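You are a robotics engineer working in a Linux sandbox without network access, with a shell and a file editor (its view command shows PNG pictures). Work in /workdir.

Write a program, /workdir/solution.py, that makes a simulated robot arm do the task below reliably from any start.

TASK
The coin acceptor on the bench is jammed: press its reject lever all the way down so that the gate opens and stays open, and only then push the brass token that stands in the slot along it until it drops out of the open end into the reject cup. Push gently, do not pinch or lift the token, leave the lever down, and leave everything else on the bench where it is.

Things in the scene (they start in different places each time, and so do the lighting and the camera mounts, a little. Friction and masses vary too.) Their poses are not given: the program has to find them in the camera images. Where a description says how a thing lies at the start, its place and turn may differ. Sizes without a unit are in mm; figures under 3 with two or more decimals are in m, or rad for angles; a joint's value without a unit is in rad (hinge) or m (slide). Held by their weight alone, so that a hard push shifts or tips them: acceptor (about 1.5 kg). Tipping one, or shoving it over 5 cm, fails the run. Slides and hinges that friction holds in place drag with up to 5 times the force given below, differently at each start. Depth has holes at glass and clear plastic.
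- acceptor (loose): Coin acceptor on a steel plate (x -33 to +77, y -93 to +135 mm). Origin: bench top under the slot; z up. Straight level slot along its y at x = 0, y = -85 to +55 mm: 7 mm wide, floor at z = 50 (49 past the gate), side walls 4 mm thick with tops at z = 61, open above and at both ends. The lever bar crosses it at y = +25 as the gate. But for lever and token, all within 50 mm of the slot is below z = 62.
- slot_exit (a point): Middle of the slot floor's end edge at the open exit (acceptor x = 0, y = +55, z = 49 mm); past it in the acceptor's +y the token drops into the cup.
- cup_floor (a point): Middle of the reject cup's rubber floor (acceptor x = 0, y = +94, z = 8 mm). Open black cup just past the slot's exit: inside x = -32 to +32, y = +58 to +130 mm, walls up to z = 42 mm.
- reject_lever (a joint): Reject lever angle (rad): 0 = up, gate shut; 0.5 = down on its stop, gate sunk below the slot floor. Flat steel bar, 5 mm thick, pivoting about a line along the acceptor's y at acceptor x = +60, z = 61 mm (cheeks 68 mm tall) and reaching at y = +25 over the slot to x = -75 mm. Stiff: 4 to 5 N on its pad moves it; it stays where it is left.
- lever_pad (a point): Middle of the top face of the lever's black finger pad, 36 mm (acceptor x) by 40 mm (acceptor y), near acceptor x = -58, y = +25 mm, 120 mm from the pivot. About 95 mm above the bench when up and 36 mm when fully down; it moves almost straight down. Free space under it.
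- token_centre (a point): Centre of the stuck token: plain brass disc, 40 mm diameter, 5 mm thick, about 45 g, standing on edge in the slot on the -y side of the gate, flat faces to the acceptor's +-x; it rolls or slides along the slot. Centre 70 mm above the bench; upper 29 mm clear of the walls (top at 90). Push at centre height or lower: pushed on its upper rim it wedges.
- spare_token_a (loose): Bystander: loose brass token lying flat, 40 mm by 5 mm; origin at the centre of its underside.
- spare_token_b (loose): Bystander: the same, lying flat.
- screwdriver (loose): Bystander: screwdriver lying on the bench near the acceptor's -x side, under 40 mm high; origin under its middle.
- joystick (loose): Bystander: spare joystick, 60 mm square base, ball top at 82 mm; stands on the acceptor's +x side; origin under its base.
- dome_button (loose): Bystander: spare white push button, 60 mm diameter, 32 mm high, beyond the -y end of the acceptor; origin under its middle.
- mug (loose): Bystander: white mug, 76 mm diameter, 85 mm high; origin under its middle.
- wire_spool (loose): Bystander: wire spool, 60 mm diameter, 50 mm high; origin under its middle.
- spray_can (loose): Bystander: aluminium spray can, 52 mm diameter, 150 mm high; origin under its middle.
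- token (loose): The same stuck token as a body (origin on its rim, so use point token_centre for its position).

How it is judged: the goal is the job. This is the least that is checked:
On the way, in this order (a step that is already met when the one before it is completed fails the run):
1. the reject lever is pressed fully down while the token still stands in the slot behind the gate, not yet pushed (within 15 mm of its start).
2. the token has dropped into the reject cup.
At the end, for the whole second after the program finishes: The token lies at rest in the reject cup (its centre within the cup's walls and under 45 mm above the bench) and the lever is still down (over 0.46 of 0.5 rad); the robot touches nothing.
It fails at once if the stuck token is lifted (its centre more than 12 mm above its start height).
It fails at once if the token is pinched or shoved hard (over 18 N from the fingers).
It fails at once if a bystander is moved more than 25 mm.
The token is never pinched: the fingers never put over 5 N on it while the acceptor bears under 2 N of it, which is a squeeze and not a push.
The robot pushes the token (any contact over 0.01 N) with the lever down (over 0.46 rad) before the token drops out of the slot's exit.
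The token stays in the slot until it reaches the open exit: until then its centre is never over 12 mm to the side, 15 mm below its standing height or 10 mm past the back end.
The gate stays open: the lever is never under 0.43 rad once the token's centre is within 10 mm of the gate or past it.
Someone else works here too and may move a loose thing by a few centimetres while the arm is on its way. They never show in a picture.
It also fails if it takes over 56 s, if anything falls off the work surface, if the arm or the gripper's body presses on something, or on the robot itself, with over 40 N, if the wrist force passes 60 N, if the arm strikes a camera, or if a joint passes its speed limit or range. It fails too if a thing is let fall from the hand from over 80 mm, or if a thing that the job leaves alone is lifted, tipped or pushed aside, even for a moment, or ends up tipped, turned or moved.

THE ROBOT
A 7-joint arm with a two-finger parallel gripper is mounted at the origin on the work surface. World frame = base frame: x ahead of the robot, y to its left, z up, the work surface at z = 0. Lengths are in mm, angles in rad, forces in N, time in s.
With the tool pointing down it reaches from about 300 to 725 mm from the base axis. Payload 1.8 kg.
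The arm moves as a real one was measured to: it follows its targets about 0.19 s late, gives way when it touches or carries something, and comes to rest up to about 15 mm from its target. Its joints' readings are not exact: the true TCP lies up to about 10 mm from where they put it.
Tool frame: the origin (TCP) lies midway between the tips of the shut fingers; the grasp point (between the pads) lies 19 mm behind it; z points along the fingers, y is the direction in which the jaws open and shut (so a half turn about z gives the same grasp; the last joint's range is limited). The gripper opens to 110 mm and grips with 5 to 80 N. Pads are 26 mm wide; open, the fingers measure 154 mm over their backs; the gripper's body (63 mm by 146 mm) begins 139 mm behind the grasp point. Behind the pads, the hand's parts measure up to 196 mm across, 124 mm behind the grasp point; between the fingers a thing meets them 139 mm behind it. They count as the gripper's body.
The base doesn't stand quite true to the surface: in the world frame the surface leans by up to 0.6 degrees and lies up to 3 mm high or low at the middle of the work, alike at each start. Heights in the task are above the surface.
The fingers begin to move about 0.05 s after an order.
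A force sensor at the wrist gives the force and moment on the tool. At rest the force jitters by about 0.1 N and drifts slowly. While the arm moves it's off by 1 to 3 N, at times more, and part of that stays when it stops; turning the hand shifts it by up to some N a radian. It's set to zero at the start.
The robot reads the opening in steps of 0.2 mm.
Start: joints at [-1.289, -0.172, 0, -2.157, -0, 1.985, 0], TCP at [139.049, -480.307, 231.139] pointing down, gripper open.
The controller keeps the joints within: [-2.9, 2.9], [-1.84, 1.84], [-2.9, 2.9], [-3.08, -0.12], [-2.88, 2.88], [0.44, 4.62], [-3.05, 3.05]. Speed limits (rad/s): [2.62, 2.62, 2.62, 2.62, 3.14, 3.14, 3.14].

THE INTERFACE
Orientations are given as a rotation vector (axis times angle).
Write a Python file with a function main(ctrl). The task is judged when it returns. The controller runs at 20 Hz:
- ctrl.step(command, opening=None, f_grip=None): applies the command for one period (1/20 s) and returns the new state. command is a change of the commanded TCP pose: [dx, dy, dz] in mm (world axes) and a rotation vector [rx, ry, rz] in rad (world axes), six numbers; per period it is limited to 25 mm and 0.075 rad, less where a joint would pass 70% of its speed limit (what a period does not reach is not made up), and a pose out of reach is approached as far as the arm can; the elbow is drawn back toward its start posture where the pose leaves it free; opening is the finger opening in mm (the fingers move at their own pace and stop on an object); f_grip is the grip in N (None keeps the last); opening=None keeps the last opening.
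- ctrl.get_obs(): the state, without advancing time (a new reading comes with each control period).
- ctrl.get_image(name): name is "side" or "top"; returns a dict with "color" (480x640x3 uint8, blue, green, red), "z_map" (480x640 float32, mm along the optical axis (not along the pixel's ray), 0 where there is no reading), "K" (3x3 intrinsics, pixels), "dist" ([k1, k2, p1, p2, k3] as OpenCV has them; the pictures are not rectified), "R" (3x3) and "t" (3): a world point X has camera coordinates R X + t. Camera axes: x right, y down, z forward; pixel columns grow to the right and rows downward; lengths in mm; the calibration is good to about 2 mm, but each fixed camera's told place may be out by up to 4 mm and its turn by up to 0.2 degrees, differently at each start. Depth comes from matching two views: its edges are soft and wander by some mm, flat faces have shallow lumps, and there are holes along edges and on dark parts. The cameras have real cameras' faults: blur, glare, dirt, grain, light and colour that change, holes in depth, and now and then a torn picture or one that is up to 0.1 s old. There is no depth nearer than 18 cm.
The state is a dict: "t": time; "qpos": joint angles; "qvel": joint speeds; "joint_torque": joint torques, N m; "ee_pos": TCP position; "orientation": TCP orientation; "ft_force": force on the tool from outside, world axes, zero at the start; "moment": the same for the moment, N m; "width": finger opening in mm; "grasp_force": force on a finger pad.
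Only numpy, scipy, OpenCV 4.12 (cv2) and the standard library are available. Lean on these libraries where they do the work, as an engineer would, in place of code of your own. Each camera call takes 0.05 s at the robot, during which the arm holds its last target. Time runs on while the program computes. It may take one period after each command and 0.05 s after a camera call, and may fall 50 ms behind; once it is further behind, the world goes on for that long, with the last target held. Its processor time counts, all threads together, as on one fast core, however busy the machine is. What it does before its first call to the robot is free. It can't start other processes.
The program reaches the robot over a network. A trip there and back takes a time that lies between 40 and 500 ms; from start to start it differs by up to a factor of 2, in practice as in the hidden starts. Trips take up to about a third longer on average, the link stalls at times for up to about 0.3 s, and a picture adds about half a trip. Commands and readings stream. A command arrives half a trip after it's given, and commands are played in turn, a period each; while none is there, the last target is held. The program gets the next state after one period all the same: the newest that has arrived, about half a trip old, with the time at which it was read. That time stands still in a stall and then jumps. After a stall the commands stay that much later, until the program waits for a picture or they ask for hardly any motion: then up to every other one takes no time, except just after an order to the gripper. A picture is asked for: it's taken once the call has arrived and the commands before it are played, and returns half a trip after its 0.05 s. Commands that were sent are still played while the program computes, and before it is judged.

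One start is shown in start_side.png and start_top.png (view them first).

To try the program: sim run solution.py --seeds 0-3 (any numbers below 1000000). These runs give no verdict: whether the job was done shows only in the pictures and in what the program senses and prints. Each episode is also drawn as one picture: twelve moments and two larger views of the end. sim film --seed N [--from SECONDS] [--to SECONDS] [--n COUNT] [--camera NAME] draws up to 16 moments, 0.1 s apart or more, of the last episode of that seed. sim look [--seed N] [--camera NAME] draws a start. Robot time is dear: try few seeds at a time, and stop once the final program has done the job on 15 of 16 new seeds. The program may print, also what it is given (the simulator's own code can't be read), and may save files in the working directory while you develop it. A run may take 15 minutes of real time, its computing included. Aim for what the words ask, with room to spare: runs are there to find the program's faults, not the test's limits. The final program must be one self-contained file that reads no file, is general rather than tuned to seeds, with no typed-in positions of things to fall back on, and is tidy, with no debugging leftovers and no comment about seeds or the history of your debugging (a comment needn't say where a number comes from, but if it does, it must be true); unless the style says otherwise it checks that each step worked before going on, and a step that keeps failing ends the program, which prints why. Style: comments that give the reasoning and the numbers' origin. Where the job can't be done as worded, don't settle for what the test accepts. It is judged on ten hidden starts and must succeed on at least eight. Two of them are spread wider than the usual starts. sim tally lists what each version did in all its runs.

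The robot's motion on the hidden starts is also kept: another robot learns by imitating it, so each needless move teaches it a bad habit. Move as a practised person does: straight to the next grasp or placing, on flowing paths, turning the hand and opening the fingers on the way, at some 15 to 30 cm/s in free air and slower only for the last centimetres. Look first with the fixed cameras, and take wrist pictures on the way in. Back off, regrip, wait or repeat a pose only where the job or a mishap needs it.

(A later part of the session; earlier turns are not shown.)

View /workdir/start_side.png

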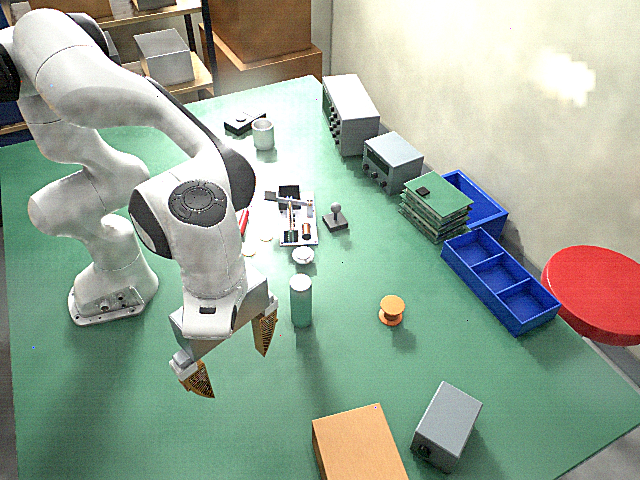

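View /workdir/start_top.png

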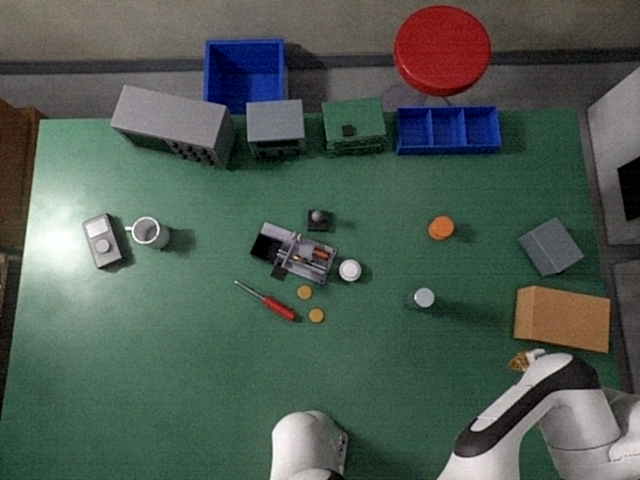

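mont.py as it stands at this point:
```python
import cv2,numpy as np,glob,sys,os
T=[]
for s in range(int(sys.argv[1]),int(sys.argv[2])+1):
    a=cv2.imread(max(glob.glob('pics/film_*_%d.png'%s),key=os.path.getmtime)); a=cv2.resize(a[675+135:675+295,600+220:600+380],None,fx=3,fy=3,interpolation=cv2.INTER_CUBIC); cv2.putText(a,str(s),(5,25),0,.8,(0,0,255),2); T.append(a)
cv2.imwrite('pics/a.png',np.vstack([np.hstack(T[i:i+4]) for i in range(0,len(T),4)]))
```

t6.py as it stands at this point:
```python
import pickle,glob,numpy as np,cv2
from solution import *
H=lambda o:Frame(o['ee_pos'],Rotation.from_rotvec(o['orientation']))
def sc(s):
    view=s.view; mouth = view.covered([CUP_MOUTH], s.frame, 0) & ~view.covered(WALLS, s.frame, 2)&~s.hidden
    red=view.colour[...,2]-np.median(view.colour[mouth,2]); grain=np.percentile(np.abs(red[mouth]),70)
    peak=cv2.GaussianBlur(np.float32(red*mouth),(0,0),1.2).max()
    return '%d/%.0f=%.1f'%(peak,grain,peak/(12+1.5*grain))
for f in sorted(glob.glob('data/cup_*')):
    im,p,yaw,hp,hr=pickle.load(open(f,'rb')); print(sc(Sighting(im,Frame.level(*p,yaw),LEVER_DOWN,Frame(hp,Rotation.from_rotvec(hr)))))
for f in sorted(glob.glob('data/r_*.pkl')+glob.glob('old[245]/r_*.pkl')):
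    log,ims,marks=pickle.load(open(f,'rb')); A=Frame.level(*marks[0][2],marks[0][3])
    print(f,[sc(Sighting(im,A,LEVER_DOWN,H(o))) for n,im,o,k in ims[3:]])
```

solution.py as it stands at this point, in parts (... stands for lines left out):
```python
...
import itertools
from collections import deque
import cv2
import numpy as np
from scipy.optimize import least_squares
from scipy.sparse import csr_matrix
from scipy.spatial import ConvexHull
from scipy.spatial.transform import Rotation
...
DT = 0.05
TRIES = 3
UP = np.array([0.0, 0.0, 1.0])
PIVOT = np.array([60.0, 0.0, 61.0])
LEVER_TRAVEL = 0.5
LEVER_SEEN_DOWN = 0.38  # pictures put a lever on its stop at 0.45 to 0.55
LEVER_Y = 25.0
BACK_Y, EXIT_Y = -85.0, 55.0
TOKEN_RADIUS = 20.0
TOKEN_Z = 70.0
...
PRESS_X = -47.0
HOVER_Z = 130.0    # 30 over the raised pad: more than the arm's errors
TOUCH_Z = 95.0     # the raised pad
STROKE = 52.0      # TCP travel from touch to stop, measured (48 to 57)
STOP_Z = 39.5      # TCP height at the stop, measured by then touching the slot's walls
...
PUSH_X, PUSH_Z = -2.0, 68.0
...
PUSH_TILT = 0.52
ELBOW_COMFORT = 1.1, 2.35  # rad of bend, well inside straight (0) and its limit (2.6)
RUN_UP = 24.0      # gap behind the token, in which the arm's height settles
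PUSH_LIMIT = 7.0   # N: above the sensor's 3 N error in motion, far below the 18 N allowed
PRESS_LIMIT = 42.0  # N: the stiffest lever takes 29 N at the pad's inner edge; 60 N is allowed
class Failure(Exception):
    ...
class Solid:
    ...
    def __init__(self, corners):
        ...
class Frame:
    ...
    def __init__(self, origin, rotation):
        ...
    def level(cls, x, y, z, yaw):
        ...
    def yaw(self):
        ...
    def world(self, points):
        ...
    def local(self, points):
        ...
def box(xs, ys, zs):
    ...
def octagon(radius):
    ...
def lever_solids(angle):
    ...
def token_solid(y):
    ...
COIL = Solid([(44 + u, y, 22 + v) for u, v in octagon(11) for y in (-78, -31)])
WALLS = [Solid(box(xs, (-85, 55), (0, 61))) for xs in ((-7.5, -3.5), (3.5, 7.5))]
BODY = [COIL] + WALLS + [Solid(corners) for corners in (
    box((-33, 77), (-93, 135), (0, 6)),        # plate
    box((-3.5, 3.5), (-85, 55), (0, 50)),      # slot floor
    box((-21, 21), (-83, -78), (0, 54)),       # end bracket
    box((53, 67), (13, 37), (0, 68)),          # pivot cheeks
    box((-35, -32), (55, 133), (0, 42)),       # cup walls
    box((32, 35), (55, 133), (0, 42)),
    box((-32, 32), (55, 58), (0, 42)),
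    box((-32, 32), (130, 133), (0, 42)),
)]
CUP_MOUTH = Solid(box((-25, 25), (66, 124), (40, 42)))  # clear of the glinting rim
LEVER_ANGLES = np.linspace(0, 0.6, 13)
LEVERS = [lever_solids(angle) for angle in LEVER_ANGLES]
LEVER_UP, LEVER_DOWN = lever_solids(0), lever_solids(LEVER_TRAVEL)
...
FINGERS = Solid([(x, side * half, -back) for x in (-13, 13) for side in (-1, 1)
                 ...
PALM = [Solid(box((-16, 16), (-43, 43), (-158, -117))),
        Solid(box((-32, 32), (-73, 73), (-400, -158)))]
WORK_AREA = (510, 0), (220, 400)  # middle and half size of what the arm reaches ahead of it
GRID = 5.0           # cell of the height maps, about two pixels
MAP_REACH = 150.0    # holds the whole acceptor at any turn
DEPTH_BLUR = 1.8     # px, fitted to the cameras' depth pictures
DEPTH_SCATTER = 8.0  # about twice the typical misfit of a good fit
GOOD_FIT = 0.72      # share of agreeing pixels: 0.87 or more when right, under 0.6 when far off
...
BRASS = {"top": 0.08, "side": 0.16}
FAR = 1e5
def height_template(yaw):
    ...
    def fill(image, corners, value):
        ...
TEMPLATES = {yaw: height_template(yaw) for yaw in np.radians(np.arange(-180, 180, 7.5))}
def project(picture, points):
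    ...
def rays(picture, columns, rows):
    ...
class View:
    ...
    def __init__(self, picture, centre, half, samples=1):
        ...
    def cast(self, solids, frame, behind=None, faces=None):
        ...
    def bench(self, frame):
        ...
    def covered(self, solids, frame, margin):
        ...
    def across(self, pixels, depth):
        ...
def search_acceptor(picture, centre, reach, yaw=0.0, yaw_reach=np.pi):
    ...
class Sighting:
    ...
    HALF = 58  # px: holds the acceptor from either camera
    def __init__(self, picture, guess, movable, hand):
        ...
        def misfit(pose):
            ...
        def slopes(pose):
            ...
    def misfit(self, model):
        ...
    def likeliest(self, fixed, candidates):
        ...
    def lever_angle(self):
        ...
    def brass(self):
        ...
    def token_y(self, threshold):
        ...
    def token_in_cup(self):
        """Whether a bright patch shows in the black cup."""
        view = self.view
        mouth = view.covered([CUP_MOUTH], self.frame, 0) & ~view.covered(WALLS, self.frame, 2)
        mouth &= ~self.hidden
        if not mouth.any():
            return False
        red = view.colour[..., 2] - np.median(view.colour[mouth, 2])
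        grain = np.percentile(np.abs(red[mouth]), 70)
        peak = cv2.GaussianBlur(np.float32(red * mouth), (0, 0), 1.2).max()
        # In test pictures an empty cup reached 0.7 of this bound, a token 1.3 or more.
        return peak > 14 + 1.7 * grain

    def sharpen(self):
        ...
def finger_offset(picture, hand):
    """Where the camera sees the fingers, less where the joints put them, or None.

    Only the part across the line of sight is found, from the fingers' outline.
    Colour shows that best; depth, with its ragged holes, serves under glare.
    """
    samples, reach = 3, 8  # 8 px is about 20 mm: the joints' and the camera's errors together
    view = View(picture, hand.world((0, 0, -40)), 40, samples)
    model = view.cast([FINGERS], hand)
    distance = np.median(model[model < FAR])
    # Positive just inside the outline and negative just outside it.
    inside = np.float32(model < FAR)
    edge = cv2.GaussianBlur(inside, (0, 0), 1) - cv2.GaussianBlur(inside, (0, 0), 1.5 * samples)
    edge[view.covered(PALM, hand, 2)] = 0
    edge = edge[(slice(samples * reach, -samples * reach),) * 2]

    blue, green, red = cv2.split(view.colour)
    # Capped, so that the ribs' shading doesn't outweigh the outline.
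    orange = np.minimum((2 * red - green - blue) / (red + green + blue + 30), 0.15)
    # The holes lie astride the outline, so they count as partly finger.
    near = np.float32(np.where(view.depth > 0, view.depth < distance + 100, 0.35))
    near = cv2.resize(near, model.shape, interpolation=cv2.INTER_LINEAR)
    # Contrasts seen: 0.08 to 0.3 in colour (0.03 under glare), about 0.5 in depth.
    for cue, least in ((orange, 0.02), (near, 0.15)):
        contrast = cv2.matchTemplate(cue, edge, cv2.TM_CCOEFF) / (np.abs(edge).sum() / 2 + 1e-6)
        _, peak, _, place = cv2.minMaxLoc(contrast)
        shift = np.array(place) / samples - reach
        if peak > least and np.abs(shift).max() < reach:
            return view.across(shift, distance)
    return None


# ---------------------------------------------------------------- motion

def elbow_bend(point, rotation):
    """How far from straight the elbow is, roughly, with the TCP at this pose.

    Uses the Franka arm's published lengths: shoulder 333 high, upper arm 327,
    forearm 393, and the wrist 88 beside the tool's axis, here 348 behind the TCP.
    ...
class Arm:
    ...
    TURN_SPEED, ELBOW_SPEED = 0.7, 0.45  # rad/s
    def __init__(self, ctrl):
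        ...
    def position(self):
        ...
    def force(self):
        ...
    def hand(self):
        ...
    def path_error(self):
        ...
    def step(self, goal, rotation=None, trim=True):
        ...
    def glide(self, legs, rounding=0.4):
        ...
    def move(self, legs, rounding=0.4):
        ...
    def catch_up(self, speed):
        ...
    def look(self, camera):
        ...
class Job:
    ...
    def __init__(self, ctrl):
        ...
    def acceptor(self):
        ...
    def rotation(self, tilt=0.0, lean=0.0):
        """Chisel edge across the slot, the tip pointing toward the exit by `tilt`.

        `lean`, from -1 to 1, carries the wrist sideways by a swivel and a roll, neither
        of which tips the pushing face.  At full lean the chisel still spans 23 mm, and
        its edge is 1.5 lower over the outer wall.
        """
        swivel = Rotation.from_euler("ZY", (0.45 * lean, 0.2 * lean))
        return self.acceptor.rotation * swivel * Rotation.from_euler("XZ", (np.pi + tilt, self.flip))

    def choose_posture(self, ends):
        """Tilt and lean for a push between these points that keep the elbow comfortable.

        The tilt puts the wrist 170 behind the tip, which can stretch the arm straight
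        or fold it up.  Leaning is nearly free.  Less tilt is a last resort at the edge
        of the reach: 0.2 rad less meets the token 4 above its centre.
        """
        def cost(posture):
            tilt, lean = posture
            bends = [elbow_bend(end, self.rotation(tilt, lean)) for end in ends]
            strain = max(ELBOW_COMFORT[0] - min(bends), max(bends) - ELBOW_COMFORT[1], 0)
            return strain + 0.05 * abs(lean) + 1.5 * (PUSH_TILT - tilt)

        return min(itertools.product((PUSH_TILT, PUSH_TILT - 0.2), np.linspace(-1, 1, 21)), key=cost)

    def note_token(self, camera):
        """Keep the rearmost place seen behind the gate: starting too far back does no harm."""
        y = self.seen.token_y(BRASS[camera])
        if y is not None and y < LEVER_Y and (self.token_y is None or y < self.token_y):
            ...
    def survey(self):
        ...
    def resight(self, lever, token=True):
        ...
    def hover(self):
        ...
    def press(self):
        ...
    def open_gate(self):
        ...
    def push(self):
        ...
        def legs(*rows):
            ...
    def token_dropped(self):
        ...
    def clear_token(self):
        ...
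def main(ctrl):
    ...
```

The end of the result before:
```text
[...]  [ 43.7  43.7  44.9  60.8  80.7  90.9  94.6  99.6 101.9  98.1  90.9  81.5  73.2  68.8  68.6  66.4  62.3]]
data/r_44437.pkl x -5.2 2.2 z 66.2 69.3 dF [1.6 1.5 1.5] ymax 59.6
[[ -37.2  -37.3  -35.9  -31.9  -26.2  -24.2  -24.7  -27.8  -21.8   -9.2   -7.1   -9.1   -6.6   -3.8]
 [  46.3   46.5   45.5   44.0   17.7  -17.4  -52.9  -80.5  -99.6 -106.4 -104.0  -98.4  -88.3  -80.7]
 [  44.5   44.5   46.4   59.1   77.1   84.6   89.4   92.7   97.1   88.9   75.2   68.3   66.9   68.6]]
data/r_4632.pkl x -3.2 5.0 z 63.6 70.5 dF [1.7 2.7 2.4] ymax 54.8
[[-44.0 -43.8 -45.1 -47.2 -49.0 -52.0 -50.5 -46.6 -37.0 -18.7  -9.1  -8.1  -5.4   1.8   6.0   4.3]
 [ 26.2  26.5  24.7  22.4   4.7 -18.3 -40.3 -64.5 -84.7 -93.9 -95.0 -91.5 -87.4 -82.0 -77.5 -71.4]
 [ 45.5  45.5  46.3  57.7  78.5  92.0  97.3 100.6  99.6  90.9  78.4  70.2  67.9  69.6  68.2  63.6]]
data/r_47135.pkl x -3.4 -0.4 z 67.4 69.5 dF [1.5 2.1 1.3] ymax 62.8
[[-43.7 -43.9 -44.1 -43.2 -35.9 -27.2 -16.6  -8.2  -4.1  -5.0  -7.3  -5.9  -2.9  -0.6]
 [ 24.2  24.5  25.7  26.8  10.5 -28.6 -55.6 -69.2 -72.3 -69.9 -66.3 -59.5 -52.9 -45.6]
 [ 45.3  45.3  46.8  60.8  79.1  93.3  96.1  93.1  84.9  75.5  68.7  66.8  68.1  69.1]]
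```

```bash
cd /workdir; cat > t9.py <<'E'
exec(open('t8.py').read().split("exec(src")[0]); exec(src,solution.__dict__)
log,ims,marks=pickle.load(open('data/r_44437.pkl','rb')); print(marks[:2]); A=Frame.level(596,48,3,-.26); T=[]
for i,(n,im,o,k) in enumerate(ims[1:5]):
    s=Sighting(im,A,LEVER_DOWN if i else LEVER_UP,H(o)); print(s.frame.origin,s.agreement,solution.finger_offset(im,H(o)).ravel(),s.token_y(.16),s.token_in_cup())
    V=View(im,A.world((0,15,90)),56,4); a=V.colour.astype(np.uint8); d=cv2.resize(np.where(V.depth[...,None]>0,cv2.applyColorMap(np.clip((V.depth-1100)/2,0,255).astype(np.uint8),cv2.COLORMAP_JET),0),None,fx=4,fy=4,interpolation=0)
    for x in(a,d): cv2.drawContours(x,cv2.findContours(np.uint8(V.cast([FINGERS],H(o))<FAR),0,1)[0],-1,(255,0,255))
    T.append(np.vstack([a,d]))
cv2.imwrite('pics/a.png',np.hstack(T))
E
python3 t9.py
```

View /workdir/pics/a.png

```text
[('press', 75, array([596.71,  29.86, -17.88]), np.float64(-0.2967403045546613)), ('push', 137, array([587.53,  11.53,   2.61]), np.float64(-0.2666399221539136))]
[597.69  45.09  -2.59] 0.9360767079504595 [-2.   -1.    0.02 -2.   -7.33  0.33] -44.0 False
[598.7   46.59  -0.84] 0.9701126898579128 [-1.67 -0.33  0.02 -2.67  3.67  0.44] None False
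[597.87  48.1   -1.22] 0.9394409937888198 [-2.   -0.33  0.11 -2.67 -1.67  0.38] None False
[598.61  47.35  -0.6 ] 0.9494670351362021 [-1.67 -0.67  0.12 -3.   -2.    0.37] None False
```

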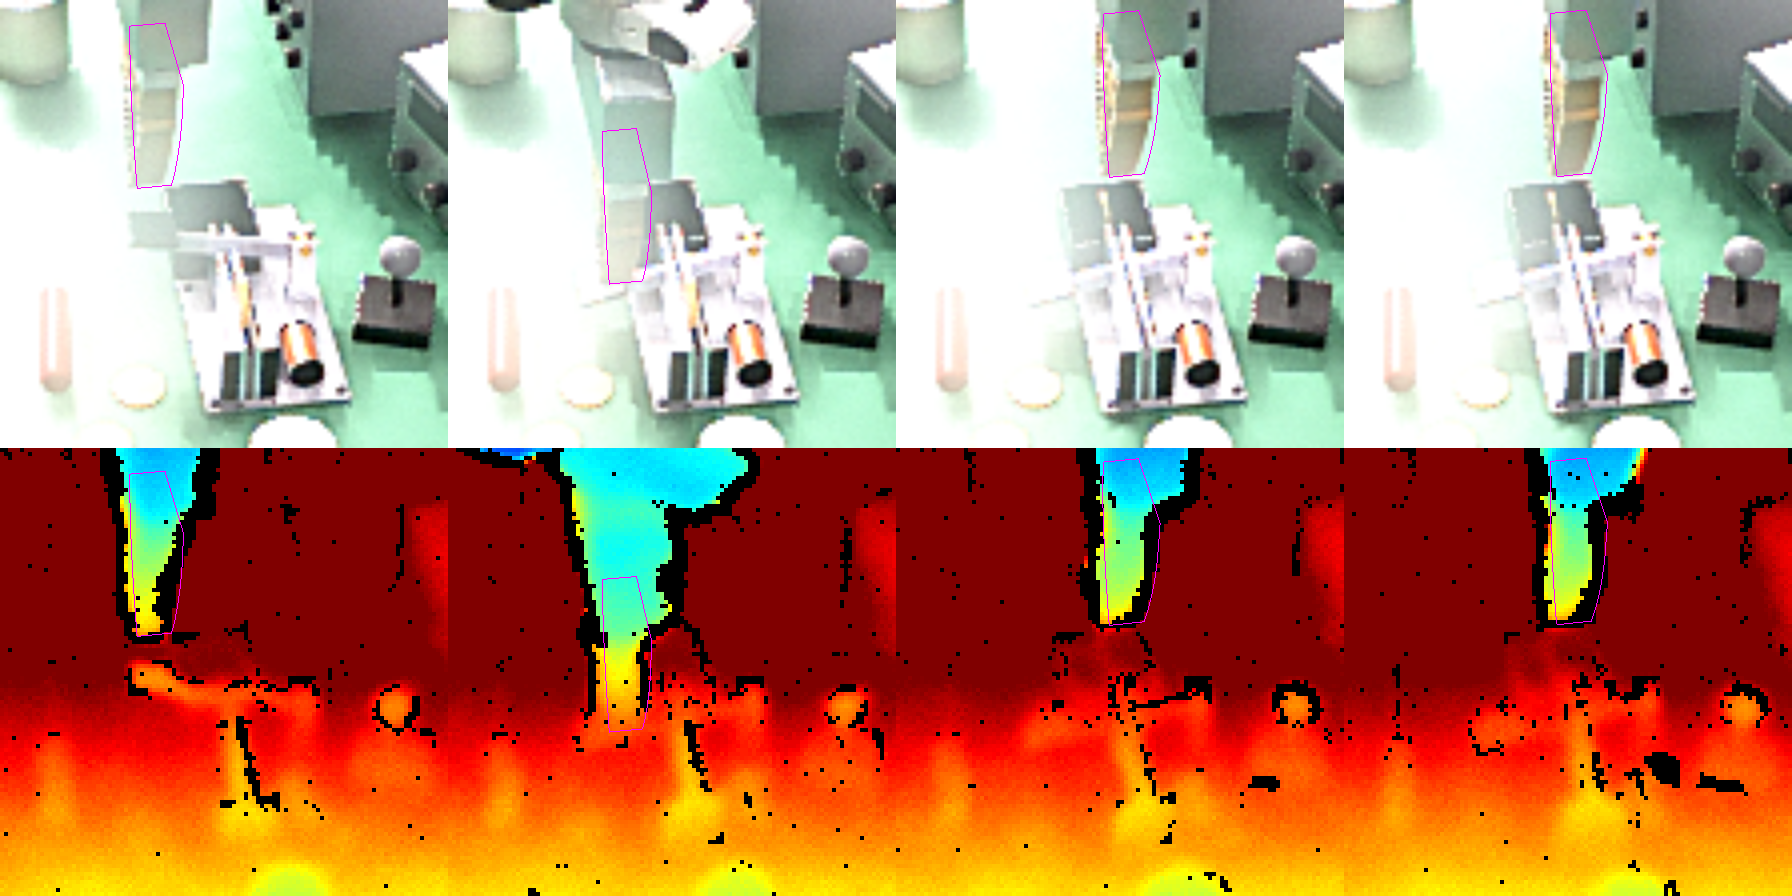

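```bash
cd /workdir; python3 - <<'E'
s=open('solution.py').read()
def rep(a,b):
    global s
    assert a in s,a
    s=s.replace(a,b)
a=s.index("    # Contrasts seen:"); b=s.index("# ---------------------------------------------------------------- motion")
s=s[:a]+'''    # Contrasts seen: 0.08 to 0.3 in colour (0.02 under glare), 0.3 to 0.5 in depth.
    # Holes eat the tip away, so depth is trusted only for the sideways shift.
    for cue, least, trusted in ((orange, 0.01, (1, 1)), (near, 0.15, (1, 0))):
        contrast = cv2.matchTemplate(cue, edge, cv2.TM_CCOEFF) / (np.abs(edge).sum() / 2 + 1e-6)
        _, peak, _, place = cv2.minMaxLoc(contrast)
        shift = (np.array(place) / samples - reach) * trusted
        if peak > least and np.abs(shift).max() < reach - 1:
            return view.across(shift, distance)
    return None


'''+s[b:]
rep("serves under glare","serves under the worst glare")
rep('''        red = view.colour[..., 2] - np.median(view.colour[mouth, 2])
        grain = np.percentile(np.abs(red[mouth]), 70)
        peak = cv2.GaussianBlur(np.float32(red * mouth), (0, 0), 1.2).max()
''','''        # Glare lays a ramp of brightness over the cup: fit it and take it off.
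        plane, level = np.c_[np.argwhere(mouth), np.ones(mouth.sum())], view.colour[mouth, 2]
        rest = level - plane @ np.linalg.lstsq(plane, level, rcond=None)[0]
        red = np.zeros(mouth.shape, np.float32)
        red[mouth] = rest - np.median(rest)
        grain = np.percentile(np.abs(red[mouth]), 70)
        peak = cv2.GaussianBlur(red, (0, 0), 1.2).max()
''')
open('solution.py','w').write(s)
E
cat > t6.py <<'E'
import pickle,glob,numpy as np,cv2,inspect,textwrap,solution
from solution import *
H=lambda o:Frame(o['ee_pos'],Rotation.from_rotvec(o['orientation']))
exec(textwrap.dedent(inspect.getsource(Sighting.token_in_cup)).replace("return peak > 14 + 1.7 * grain","return '%d/%.0f=%.1f'%(peak,grain,peak/(8+1.7*grain))"))
for f in sorted(glob.glob('data/cup_*')):
    im,p,yaw,hp,hr=pickle.load(open(f,'rb')); print(token_in_cup(Sighting(im,Frame.level(*p,yaw),LEVER_DOWN,Frame(hp,Rotation.from_rotvec(hr)))))
for f in sorted(glob.glob('data/r_*.pkl')+glob.glob('old[24567]/r_*.pkl')):
    log,ims,marks=pickle.load(open(f,'rb')); A=Frame.level(*marks[0][2],marks[0][3]) if '44437' not in f else Frame.level(596,48,3,-.26)
    print(f,[token_in_cup(Sighting(im,A,LEVER_DOWN,H(o))) for n,im,o,k in ims[3:]])
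E
python3 t6.py
```

```text
138/19=3.4
19/18=0.5
data/r_20243.pkl ['101/15=3.0']
data/r_44437.pkl ['36/7=1.8', '39/8=1.8', '39/8=1.9', '37/8=1.7', '33/8=1.6', '32/7=1.6']
data/r_4632.pkl ['107/17=2.9']
data/r_47135.pkl ['149/30=2.5', '149/29=2.6']
old2/r_16950.pkl ['11/5=0.7', '10/6=0.6', '9/5=0.6', '11/4=0.8']
old2/r_1806.pkl ['149/22=3.2', '155/28=2.8', '157/24=3.2', '154/30=2.6']
old2/r_69675.pkl ['126/20=3.0', '123/20=3.0', '126/19=3.1', '125/20=3.0']
old2/r_76727.pkl ['125/25=2.5', '112/26=2.2', '118/28=2.2', '111/28=2.0']
old4/r_16950.pkl ['161/16=4.5']
old4/r_5076.pkl ['155/35=2.3']
old4/r_64668.pkl ['125/18=3.3']
old4/r_6701.pkl ['106/16=3.0']
old4/r_80052.pkl ['132/27=2.5']
old5/r_16950.pkl ['9/6=0.5', '8/6=0.5', '6/4=0.4']
old5/r_5076.pkl ['12/12=0.4', '13/13=0.5']
old5/r_6701.pkl ['5/8=0.3', '87/15=2.7']
old5/r_80052.pkl ['14/13=0.5', '13/10=0.5', '136/28=2.4']
old6/r_20243.pkl ['95/15=2.9']
old6/r_38029.pkl ['105/13=3.5', '104/14=3.3', '101/15=3.0']
old6/r_44042.pkl ['44/8=2.0', '48/8=2.3', '48/8=2.2']
old6/r_57789.pkl ['57/11=2.1']
old6/r_59356.pkl ['125/22=2.8']
old6/r_68108.pkl ['124/18=3.2', '121/17=3.3', '121/17=3.3']
old6/r_80101.pkl ['168/27=3.1']
old6/r_8938.pkl ['151/13=4.9']
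old7/r_44437.pkl ['15/8=0.7']
old7/r_4632.pkl ['7/5=0.4']
old7/r_47135.pkl ['141/22=3.1']
```

```bash
cd /workdir; python3 - <<'E'
s=open('solution.py').read()
def rep(a,b):
    global s
    assert a in s,a
    s=s.replace(a,b)
rep("a token 1.3 or more.\n        return peak > 14 + 1.7 * grain","a token 1.3 or more.\n        return peak > 9 + 2 * grain")
rep('''        return self.acceptor.rotation * swivel * Rotation.from_euler("XZ", (np.pi + tilt, self.flip))''','''        down = Rotation.from_euler("XZ", (np.pi + tilt, self.flip))
        return self.acceptor.rotation * swivel * down''')
rep('''        return min(itertools.product((PUSH_TILT, PUSH_TILT - 0.2), np.linspace(-1, 1, 21)), key=cost)''','''        tilts, leans = (PUSH_TILT, PUSH_TILT - 0.2), np.linspace(-1, 1, 21)
        return min(itertools.product(tilts, leans), key=cost)''')
open('solution.py','w').write(s)
E
awk 'length>100' solution.py; grep -n -e REC -e dbg -e 'print(' solution.py
sim run solution.py --seeds 205 | grep -v -e drawn -e printed
sim run solution.py --seeds 300-307 | grep -v -e drawn -e printed; python3 mont.py 300 307
```

View /workdir/pics/a.png

```text
722:                print("The push is blocked; backing off.")
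763:        print("Done: the lever is down and the token is in the cup.")
765:        print("Stopped:", reason)
seed 205: ran (16.21 s, 0.53 s of it while the program computed)
  peaks (forces smoothed over 0.04 s; joint_speed as a share of its limit): {'wrist_N': 21.92, 'joint_speed': 0.34}
    Done: the lever is down and the token is in the cup.
1 run
seed 300: ran (14.24 s, 0.62 s of it while the program computed)
  peaks (forces smoothed over 0.04 s; joint_speed as a share of its limit): {'wrist_N': 21.56, 'joint_speed': 0.36}
    Done: the lever is down and the token is in the cup.
seed 301: ran (16.05 s, 0.57 s of it while the program computed)
  peaks (forces smoothed over 0.04 s; joint_speed as a share of its limit): {'wrist_N': 22.49, 'joint_speed': 0.22}
    Done: the lever is down and the token is in the cup.
seed 302: ran (15.66 s, 0.58 s of it while the program computed)
  peaks (forces smoothed over 0.04 s; joint_speed as a share of its limit): {'wrist_N': 20.89, 'joint_speed': 0.26}
    Done: the lever is down and the token is in the cup.
seed 303: ran (14.88 s, 0.62 s of it while the program computed)
  peaks (forces smoothed over 0.04 s; joint_speed as a share of its limit): {'wrist_N': 20.59, 'joint_speed': 0.3}
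    Done: the lever is down and the token is in the cup.
seed 304: ran (15.48 s, 0.69 s of it while the program computed)
  peaks (forces smoothed over 0.04 s; joint_speed as a share of its limit): {'wrist_N': 21.09, 'joint_speed': 0.27}
    Done: the lever is down and the token is in the cup.
seed 305: ran (15.64 s, 0.73 s of it while the program computed)
  peaks (forces smoothed over 0.04 s; joint_speed as a share of its limit): {'wrist_N': 27.37, 'joint_speed': 0.38}
    Done: the lever is down and the token is in the cup.
seed 306: ran (16.27 s, 0.68 s of it while the program computed)
  peaks (forces smoothed over 0.04 s; joint_speed as a share of its limit): {'wrist_N': 29.88, 'joint_speed': 0.23}
    Done: the lever is down and the token is in the cup.
seed 307: ran (16.7 s, 0.63 s of it while the program computed)
  peaks (forces smoothed over 0.04 s; joint_speed as a share of its limit): {'wrist_N': 20.85, 'joint_speed': 0.24}
    Done: the lever is down and the token is in the cup.
8 run
```

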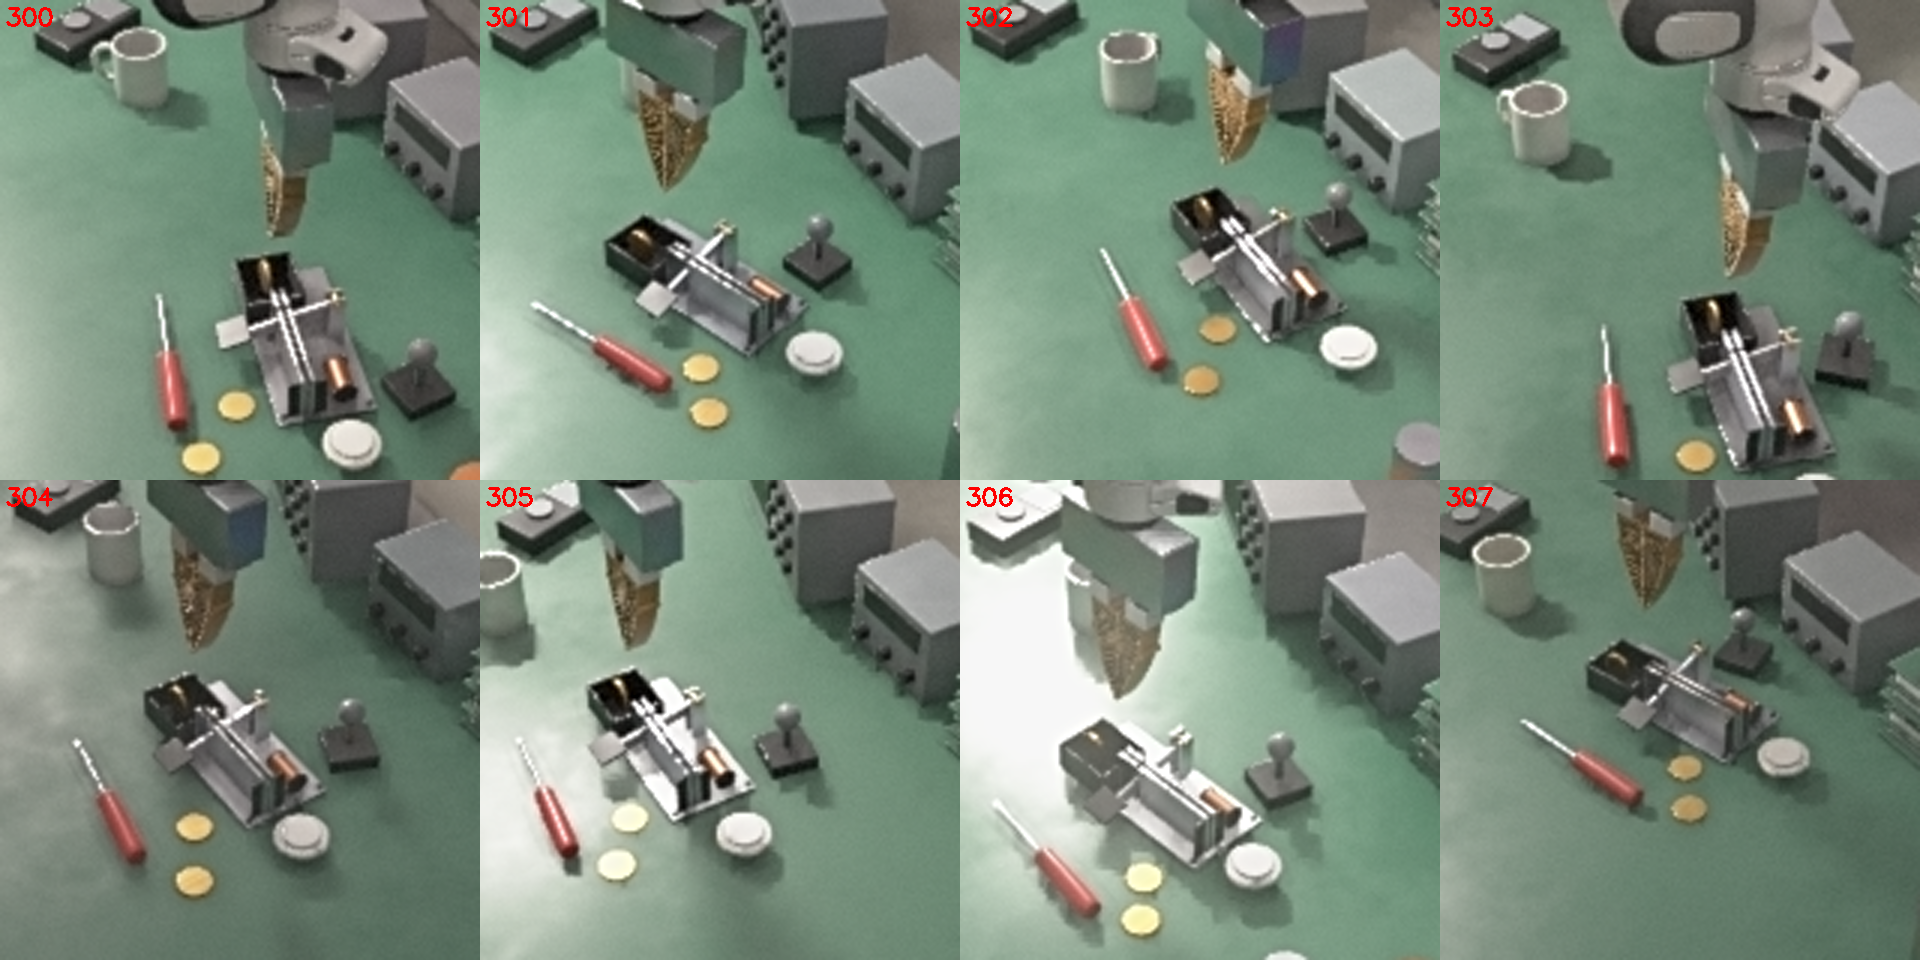

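```bash
cd /workdir; sim run solution.py --seeds 308-315 | grep -v -e drawn -e printed; python3 mont.py 308 315; sim tally | tail -1; sed -n 1,60p solution.py; sed -n '/^WORK_AREA/,/^FAR/p;/def token_y/,/def sharpen/p' solution.py
```

View /workdir/pics/a.png

```text
seed 308: ran (15.99 s, 0.59 s of it while the program computed)
  peaks (forces smoothed over 0.04 s; joint_speed as a share of its limit): {'wrist_N': 31.22, 'joint_speed': 0.25}
    Done: the lever is down and the token is in the cup.
seed 309: ran (15.76 s, 1.05 s of it while the program computed)
  peaks (forces smoothed over 0.04 s; joint_speed as a share of its limit): {'wrist_N': 23.9, 'joint_speed': 0.24}
    Done: the lever is down and the token is in the cup.
seed 310: ran (16.57 s, 0.53 s of it while the program computed)
  peaks (forces smoothed over 0.04 s; joint_speed as a share of its limit): {'wrist_N': 33.33, 'joint_speed': 0.25}
    Done: the lever is down and the token is in the cup.
seed 311: ran (15.06 s, 0.58 s of it while the program computed)
  peaks (forces smoothed over 0.04 s; joint_speed as a share of its limit): {'wrist_N': 22.17, 'joint_speed': 0.35}
    Done: the lever is down and the token is in the cup.
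seed 312: ran (24.89 s, 1.18 s of it while the program computed)
  peaks (forces smoothed over 0.04 s; joint_speed as a share of its limit): {'wrist_N': 24.11, 'joint_speed': 0.4}
    Done: the lever is down and the token is in the cup.
seed 313: ran (15.46 s, 0.78 s of it while the program computed)
  peaks (forces smoothed over 0.04 s; joint_speed as a share of its limit): {'wrist_N': 26.81, 'joint_speed': 0.27}
    Done: the lever is down and the token is in the cup.
seed 314: ran (15.6 s, 0.97 s of it while the program computed)
  peaks (forces smoothed over 0.04 s; joint_speed as a share of its limit): {'wrist_N': 21.13, 'joint_speed': 0.34}
    Done: the lever is down and the token is in the cup.
seed 315: ran (14.98 s, 0.67 s of it while the program computed)
  peaks (forces smoothed over 0.04 s; joint_speed as a share of its limit): {'wrist_N': 21.73, 'joint_speed': 0.34}
    Done: the lever is down and the token is in the cup.
8 run
version 17, solution.py as it stands: 17 runs, on seeds 205,300-315; peak wrist force 33 N, highest fall 45 mm, largest shift of a thing to be left alone 0 mm
"""Clear a jammed coin acceptor: press the reject lever, then push the token out.

The shut fingers form a chisel with a 26 mm edge, which does both jobs.  The
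acceptor is found by comparing depth pictures with a rendered model of it.  Once
the arm is over it the top camera is blocked, but the side camera sees acceptor
and fingers together, which takes the camera's and the joints' errors out of the
aim.  The one direction that camera judges badly, along its line of sight, is
fixed by touch at the lever's stop.

Lengths are in mm.  Unless a comment says otherwise, the acceptor's sizes are
those of the task description, in the acceptor's frame.
"""
import itertools
from collections import deque

import cv2
import numpy as np
from scipy.optimize import least_squares
from scipy.sparse import csr_matrix
from scipy.spatial import ConvexHull
from scipy.spatial.transform import Rotation

cv2.setNumThreads(1)  # all threads' time is charged, so more of them gain nothing

DT = 0.05
TRIES = 3
UP = np.array([0.0, 0.0, 1.0])

PIVOT = np.array([60.0, 0.0, 61.0])
LEVER_TRAVEL = 0.5
LEVER_SEEN_DOWN = 0.38  # pictures put a lever on its stop at 0.45 to 0.55
LEVER_Y = 25.0
BACK_Y, EXIT_Y = -85.0, 55.0
TOKEN_RADIUS = 20.0
TOKEN_Z = 70.0

# The pad overhangs the plate's edge (x = -33).  Pressing its inner part keeps
# the chisel's outer corner at the pad's middle, so a stiff lever can't tip it.
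PRESS_X = -47.0
HOVER_Z = 130.0    # 30 over the raised pad: more than the arm's errors
TOUCH_Z = 95.0     # the raised pad
STROKE = 52.0      # TCP travel from touch to stop, measured (48 to 57)
STOP_Z = 39.5      # TCP height at the stop, measured by then touching the slot's walls
# When shoulder and elbow reverse during the push they stick for a moment, and the
# tip strays up to 6 outward and 5 down (measured).  The line of the push allows
# for that, between the walls' tops (61) and the token's centre (70).
PUSH_X, PUSH_Z = -2.0, 68.0
# The fingers' backs slope by 0.5 rad at the tip.  Tilted by that much, the leading
# back stands upright and meets the token at centre height, not on its upper rim.
PUSH_TILT = 0.52
ELBOW_COMFORT = 1.1, 2.35  # rad of bend, well inside straight (0) and its limit (2.6)
RUN_UP = 24.0      # gap behind the token, in which the arm's height settles
PUSH_LIMIT = 7.0   # N: above the sensor's 3 N error in motion, far below the 18 N allowed
PRESS_LIMIT = 42.0  # N: the stiffest lever takes 29 N at the pad's inner edge; 60 N is allowed


class Failure(Exception):
    """A step did not work; the message says why."""


WORK_AREA = (510, 0), (220, 400)  # middle and half size of what the arm reaches ahead of it
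GRID = 5.0           # cell of the height maps, about two pixels
MAP_REACH = 150.0    # holds the whole acceptor at any turn
DEPTH_BLUR = 1.8     # px, fitted to the cameras' depth pictures
DEPTH_SCATTER = 8.0  # about twice the typical misfit of a good fit
GOOD_FIT = 0.72      # share of agreeing pixels: 0.87 or more when right, under 0.6 when far off
# Yellowness along the slot: a token gives 0.1 to 0.3 from above and up to 0.5 from
# the side, where colour fringes on an empty slot can reach 0.14.
BRASS = {"top": 0.08, "side": 0.16}
FAR = 1e5
    def token_y(self, threshold):
        """Where the token stands in the slot, or None.  It's too thin for depth alone."""
        # The slot's last 10 mm are left out: from the side they look like the cup behind.
        ys = np.arange(BACK_Y + 9, EXIT_Y - 10, 2.0)
        face = [(u, v) for u in range(-19, 20, 3) for v in range(-5, 20, 3)
                if np.hypot(u, v) < TOKEN_RADIUS]
        points = [[(0, y + u, TOKEN_Z + v) for u, v in face] for y in ys]
        pixels = project(self.view.picture, self.frame.world(points)) - self.view.corner
        pixels = np.float32(pixels).reshape(len(ys), -1, 2)
        scores = cv2.remap(self.brass(), pixels, None, cv2.INTER_LINEAR).mean(1)
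        y, score = ys[scores.argmax()], scores.max() - np.median(scores)
        if score < threshold or y == ys[-1]:  # the peak lies further on
            return None
        # Past the gate, a token in the cup can lie on the same rays; depth tells them apart.
        if y > LEVER_Y and self.likeliest(BODY + LEVER_DOWN, [[], [token_solid(y)]]) == 0:
            return None
        return y

    def token_in_cup(self):
        """Whether a bright patch shows in the black cup."""
        view = self.view
        mouth = view.covered([CUP_MOUTH], self.frame, 0) & ~view.covered(WALLS, self.frame, 2)
        mouth &= ~self.hidden
        if not mouth.any():
            return False
        # Glare lays a ramp of brightness over the cup: fit it and take it off.
        plane, level = np.c_[np.argwhere(mouth), np.ones(mouth.sum())], view.colour[mouth, 2]
        rest = level - plane @ np.linalg.lstsq(plane, level, rcond=None)[0]
        red = np.zeros(mouth.shape, np.float32)
        red[mouth] = rest - np.median(rest)
        grain = np.percentile(np.abs(red[mouth]), 70)
        peak = cv2.GaussianBlur(red, (0, 0), 1.2).max()
        # In test pictures an empty cup reached 0.7 of this bound, a token 1.3 or more.
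        return peak > 9 + 2 * grain

    def sharpen(self):
```

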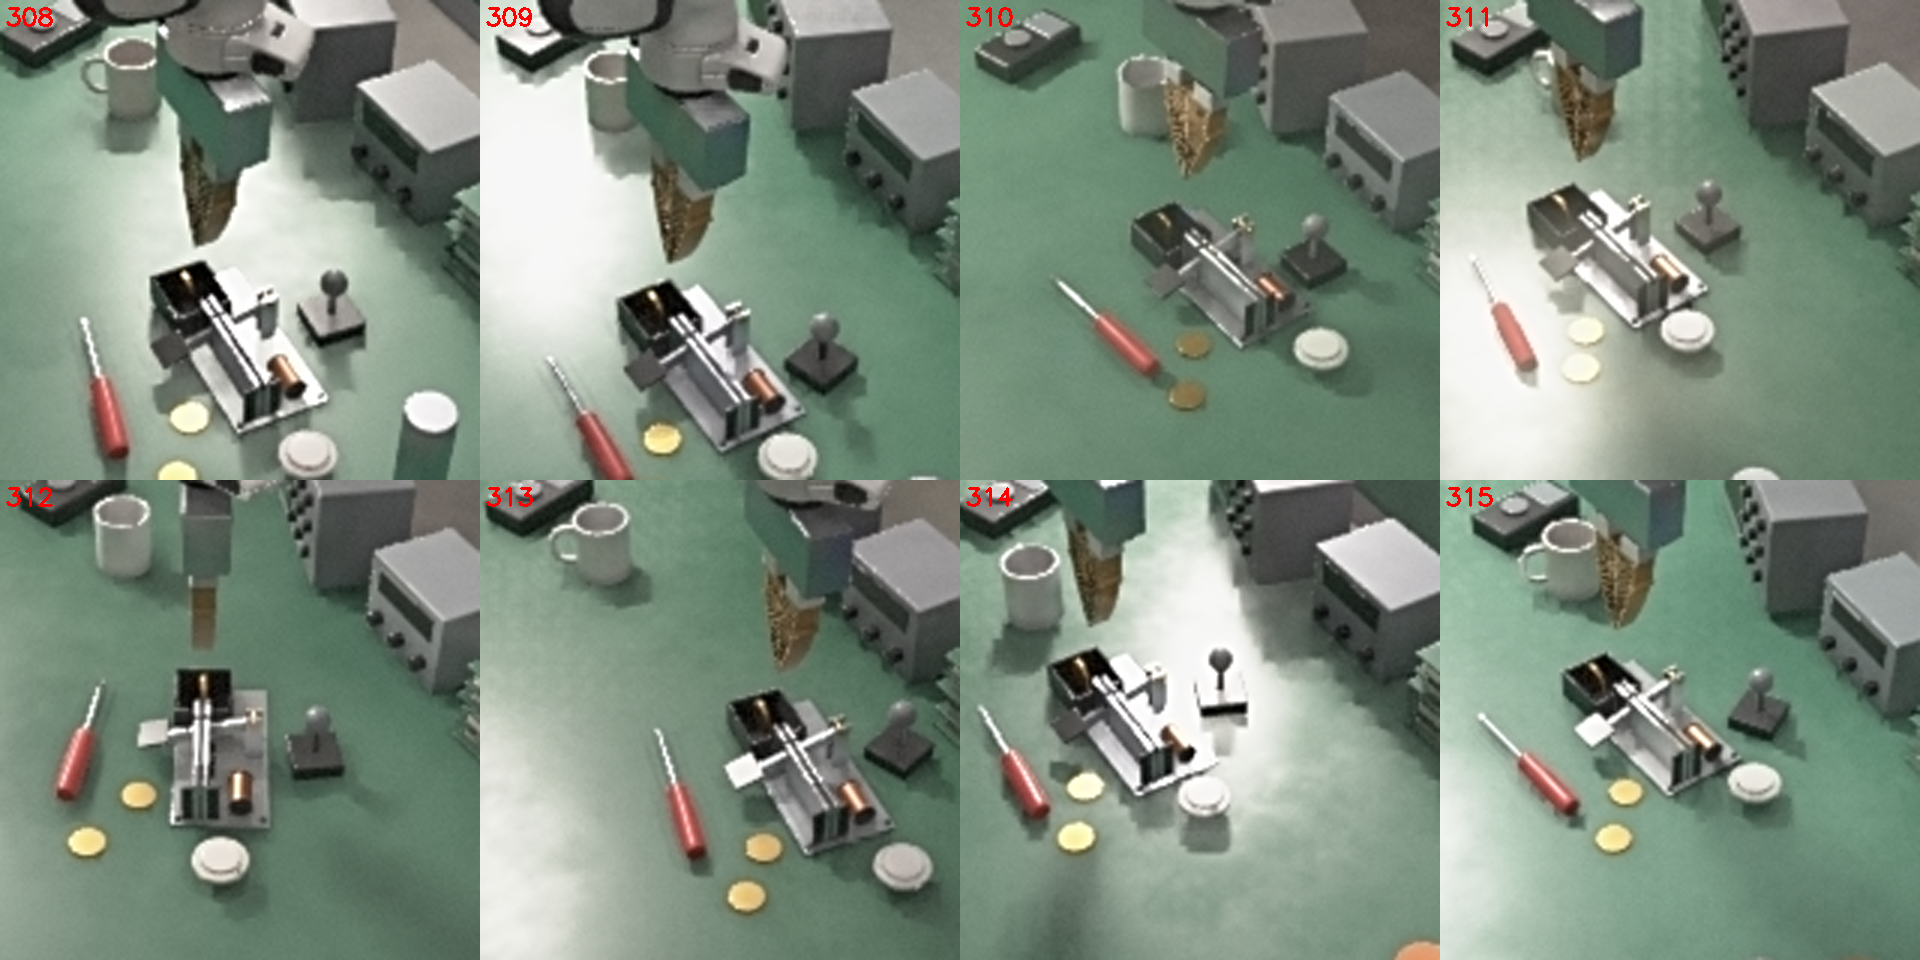

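```bash
cd /workdir; p=$(sim film --seed 312 --from 8 --to 17 --n 16 --camera side | awk '{print $2}'); python3 - $p <<'E'
import cv2,sys,numpy as np
a=cv2.imread(sys.argv[1]); T=[cv2.resize(a[r*225+75:r*225+140,c*300+112:c*300+177],None,fx=6,fy=6,interpolation=cv2.INTER_CUBIC) for r in range(4) for c in range(4)]
cv2.imwrite('pics/a.png',np.vstack([np.hstack(T[i:i+4]) for i in range(0,16,4)]))
E
```

View /workdir/pics/a.png

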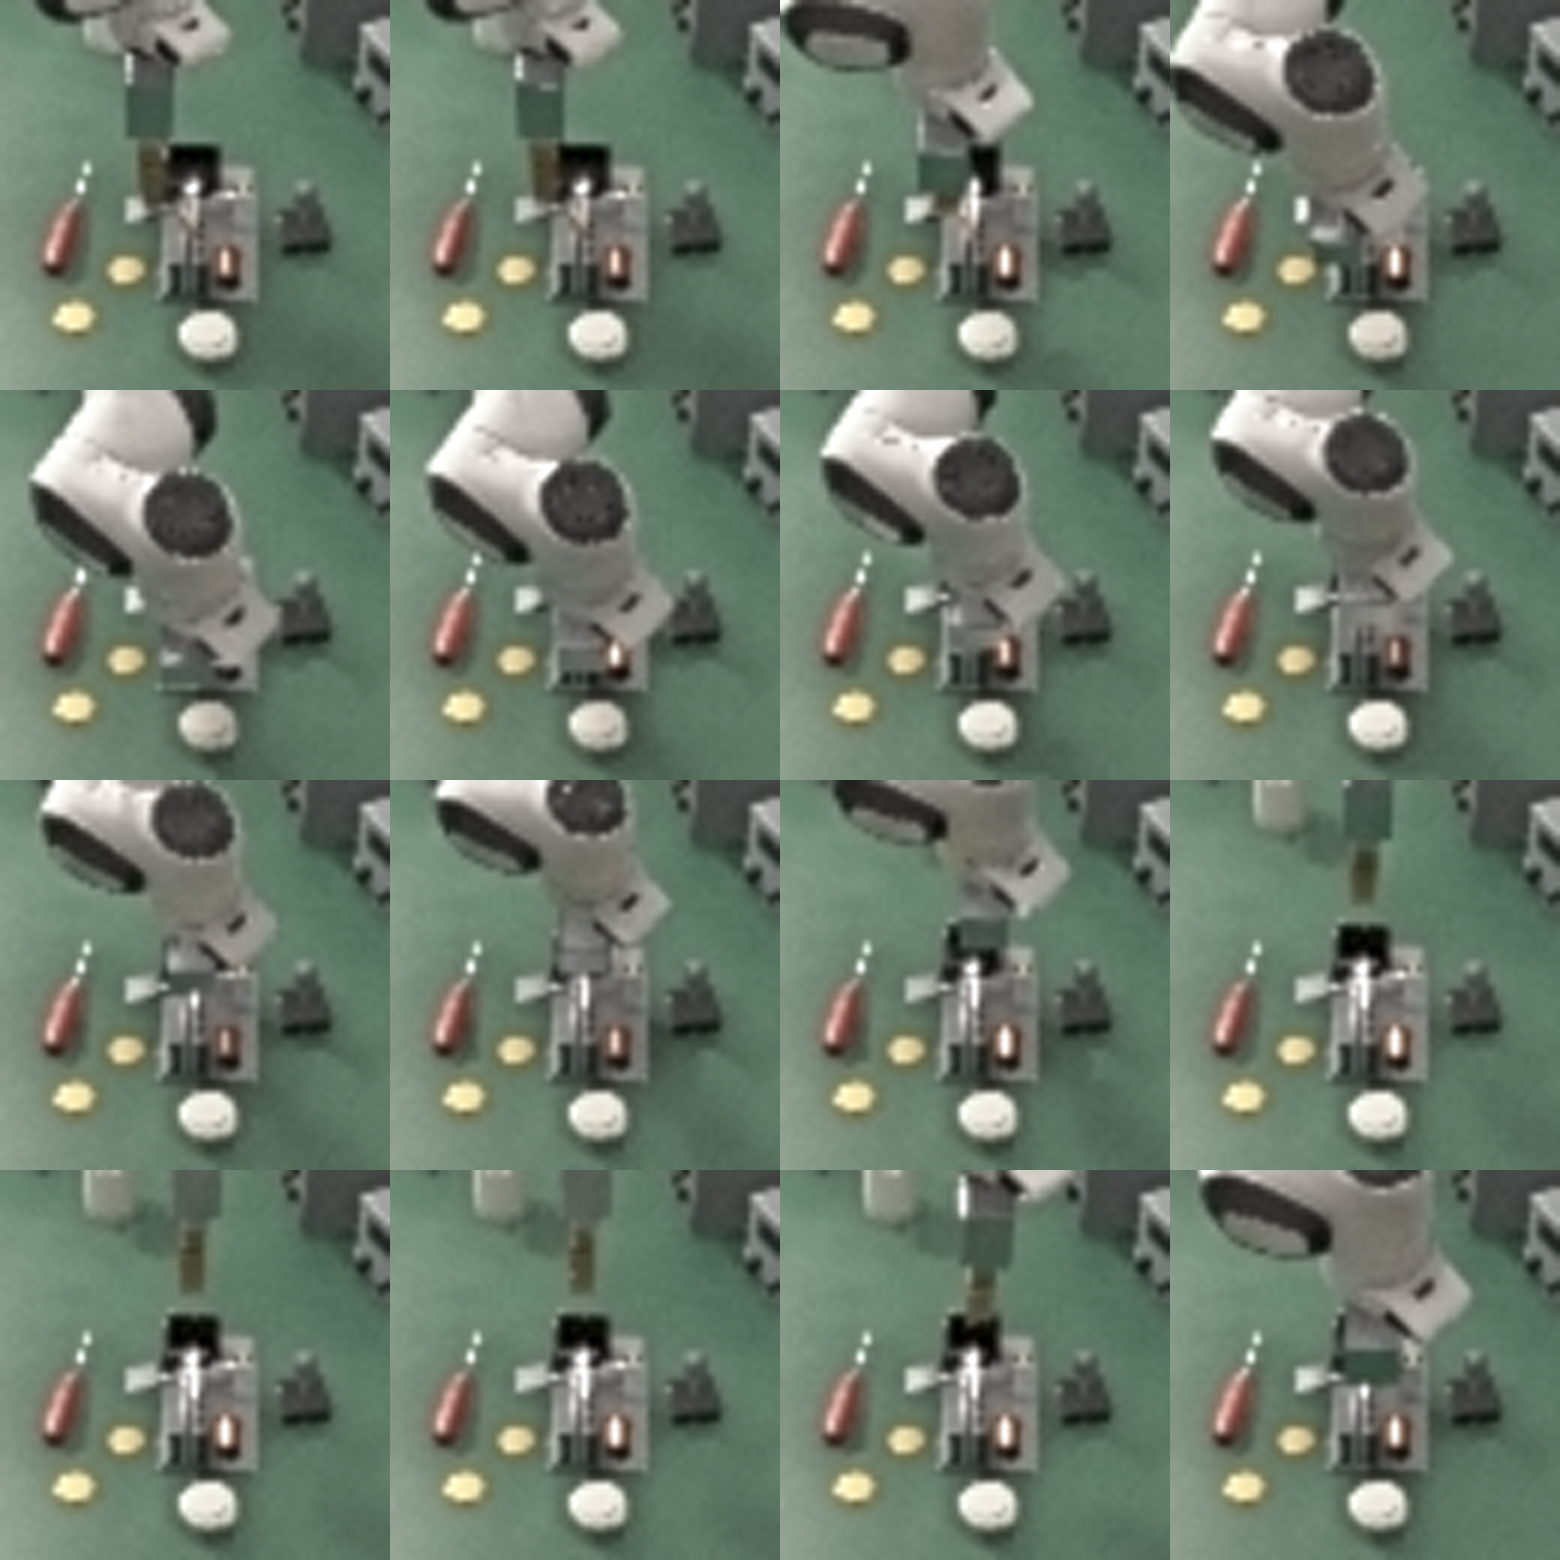

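```bash
cd /workdir; mkdir -p scratch; for f in *; do case $f in solution.py|start_*.png|pics|scratch) ;; *) mv "$f" scratch/;; esac; done; ls; sim tally | tail -1
```

```text
pics
scratch
solution.py
start_side.png
start_top.png
version 17, solution.py as it stands: 17 runs, on seeds 205,300-315; peak wrist force 33 N, highest fall 45 mm, largest shift of a thing to be left alone 0 mm
```

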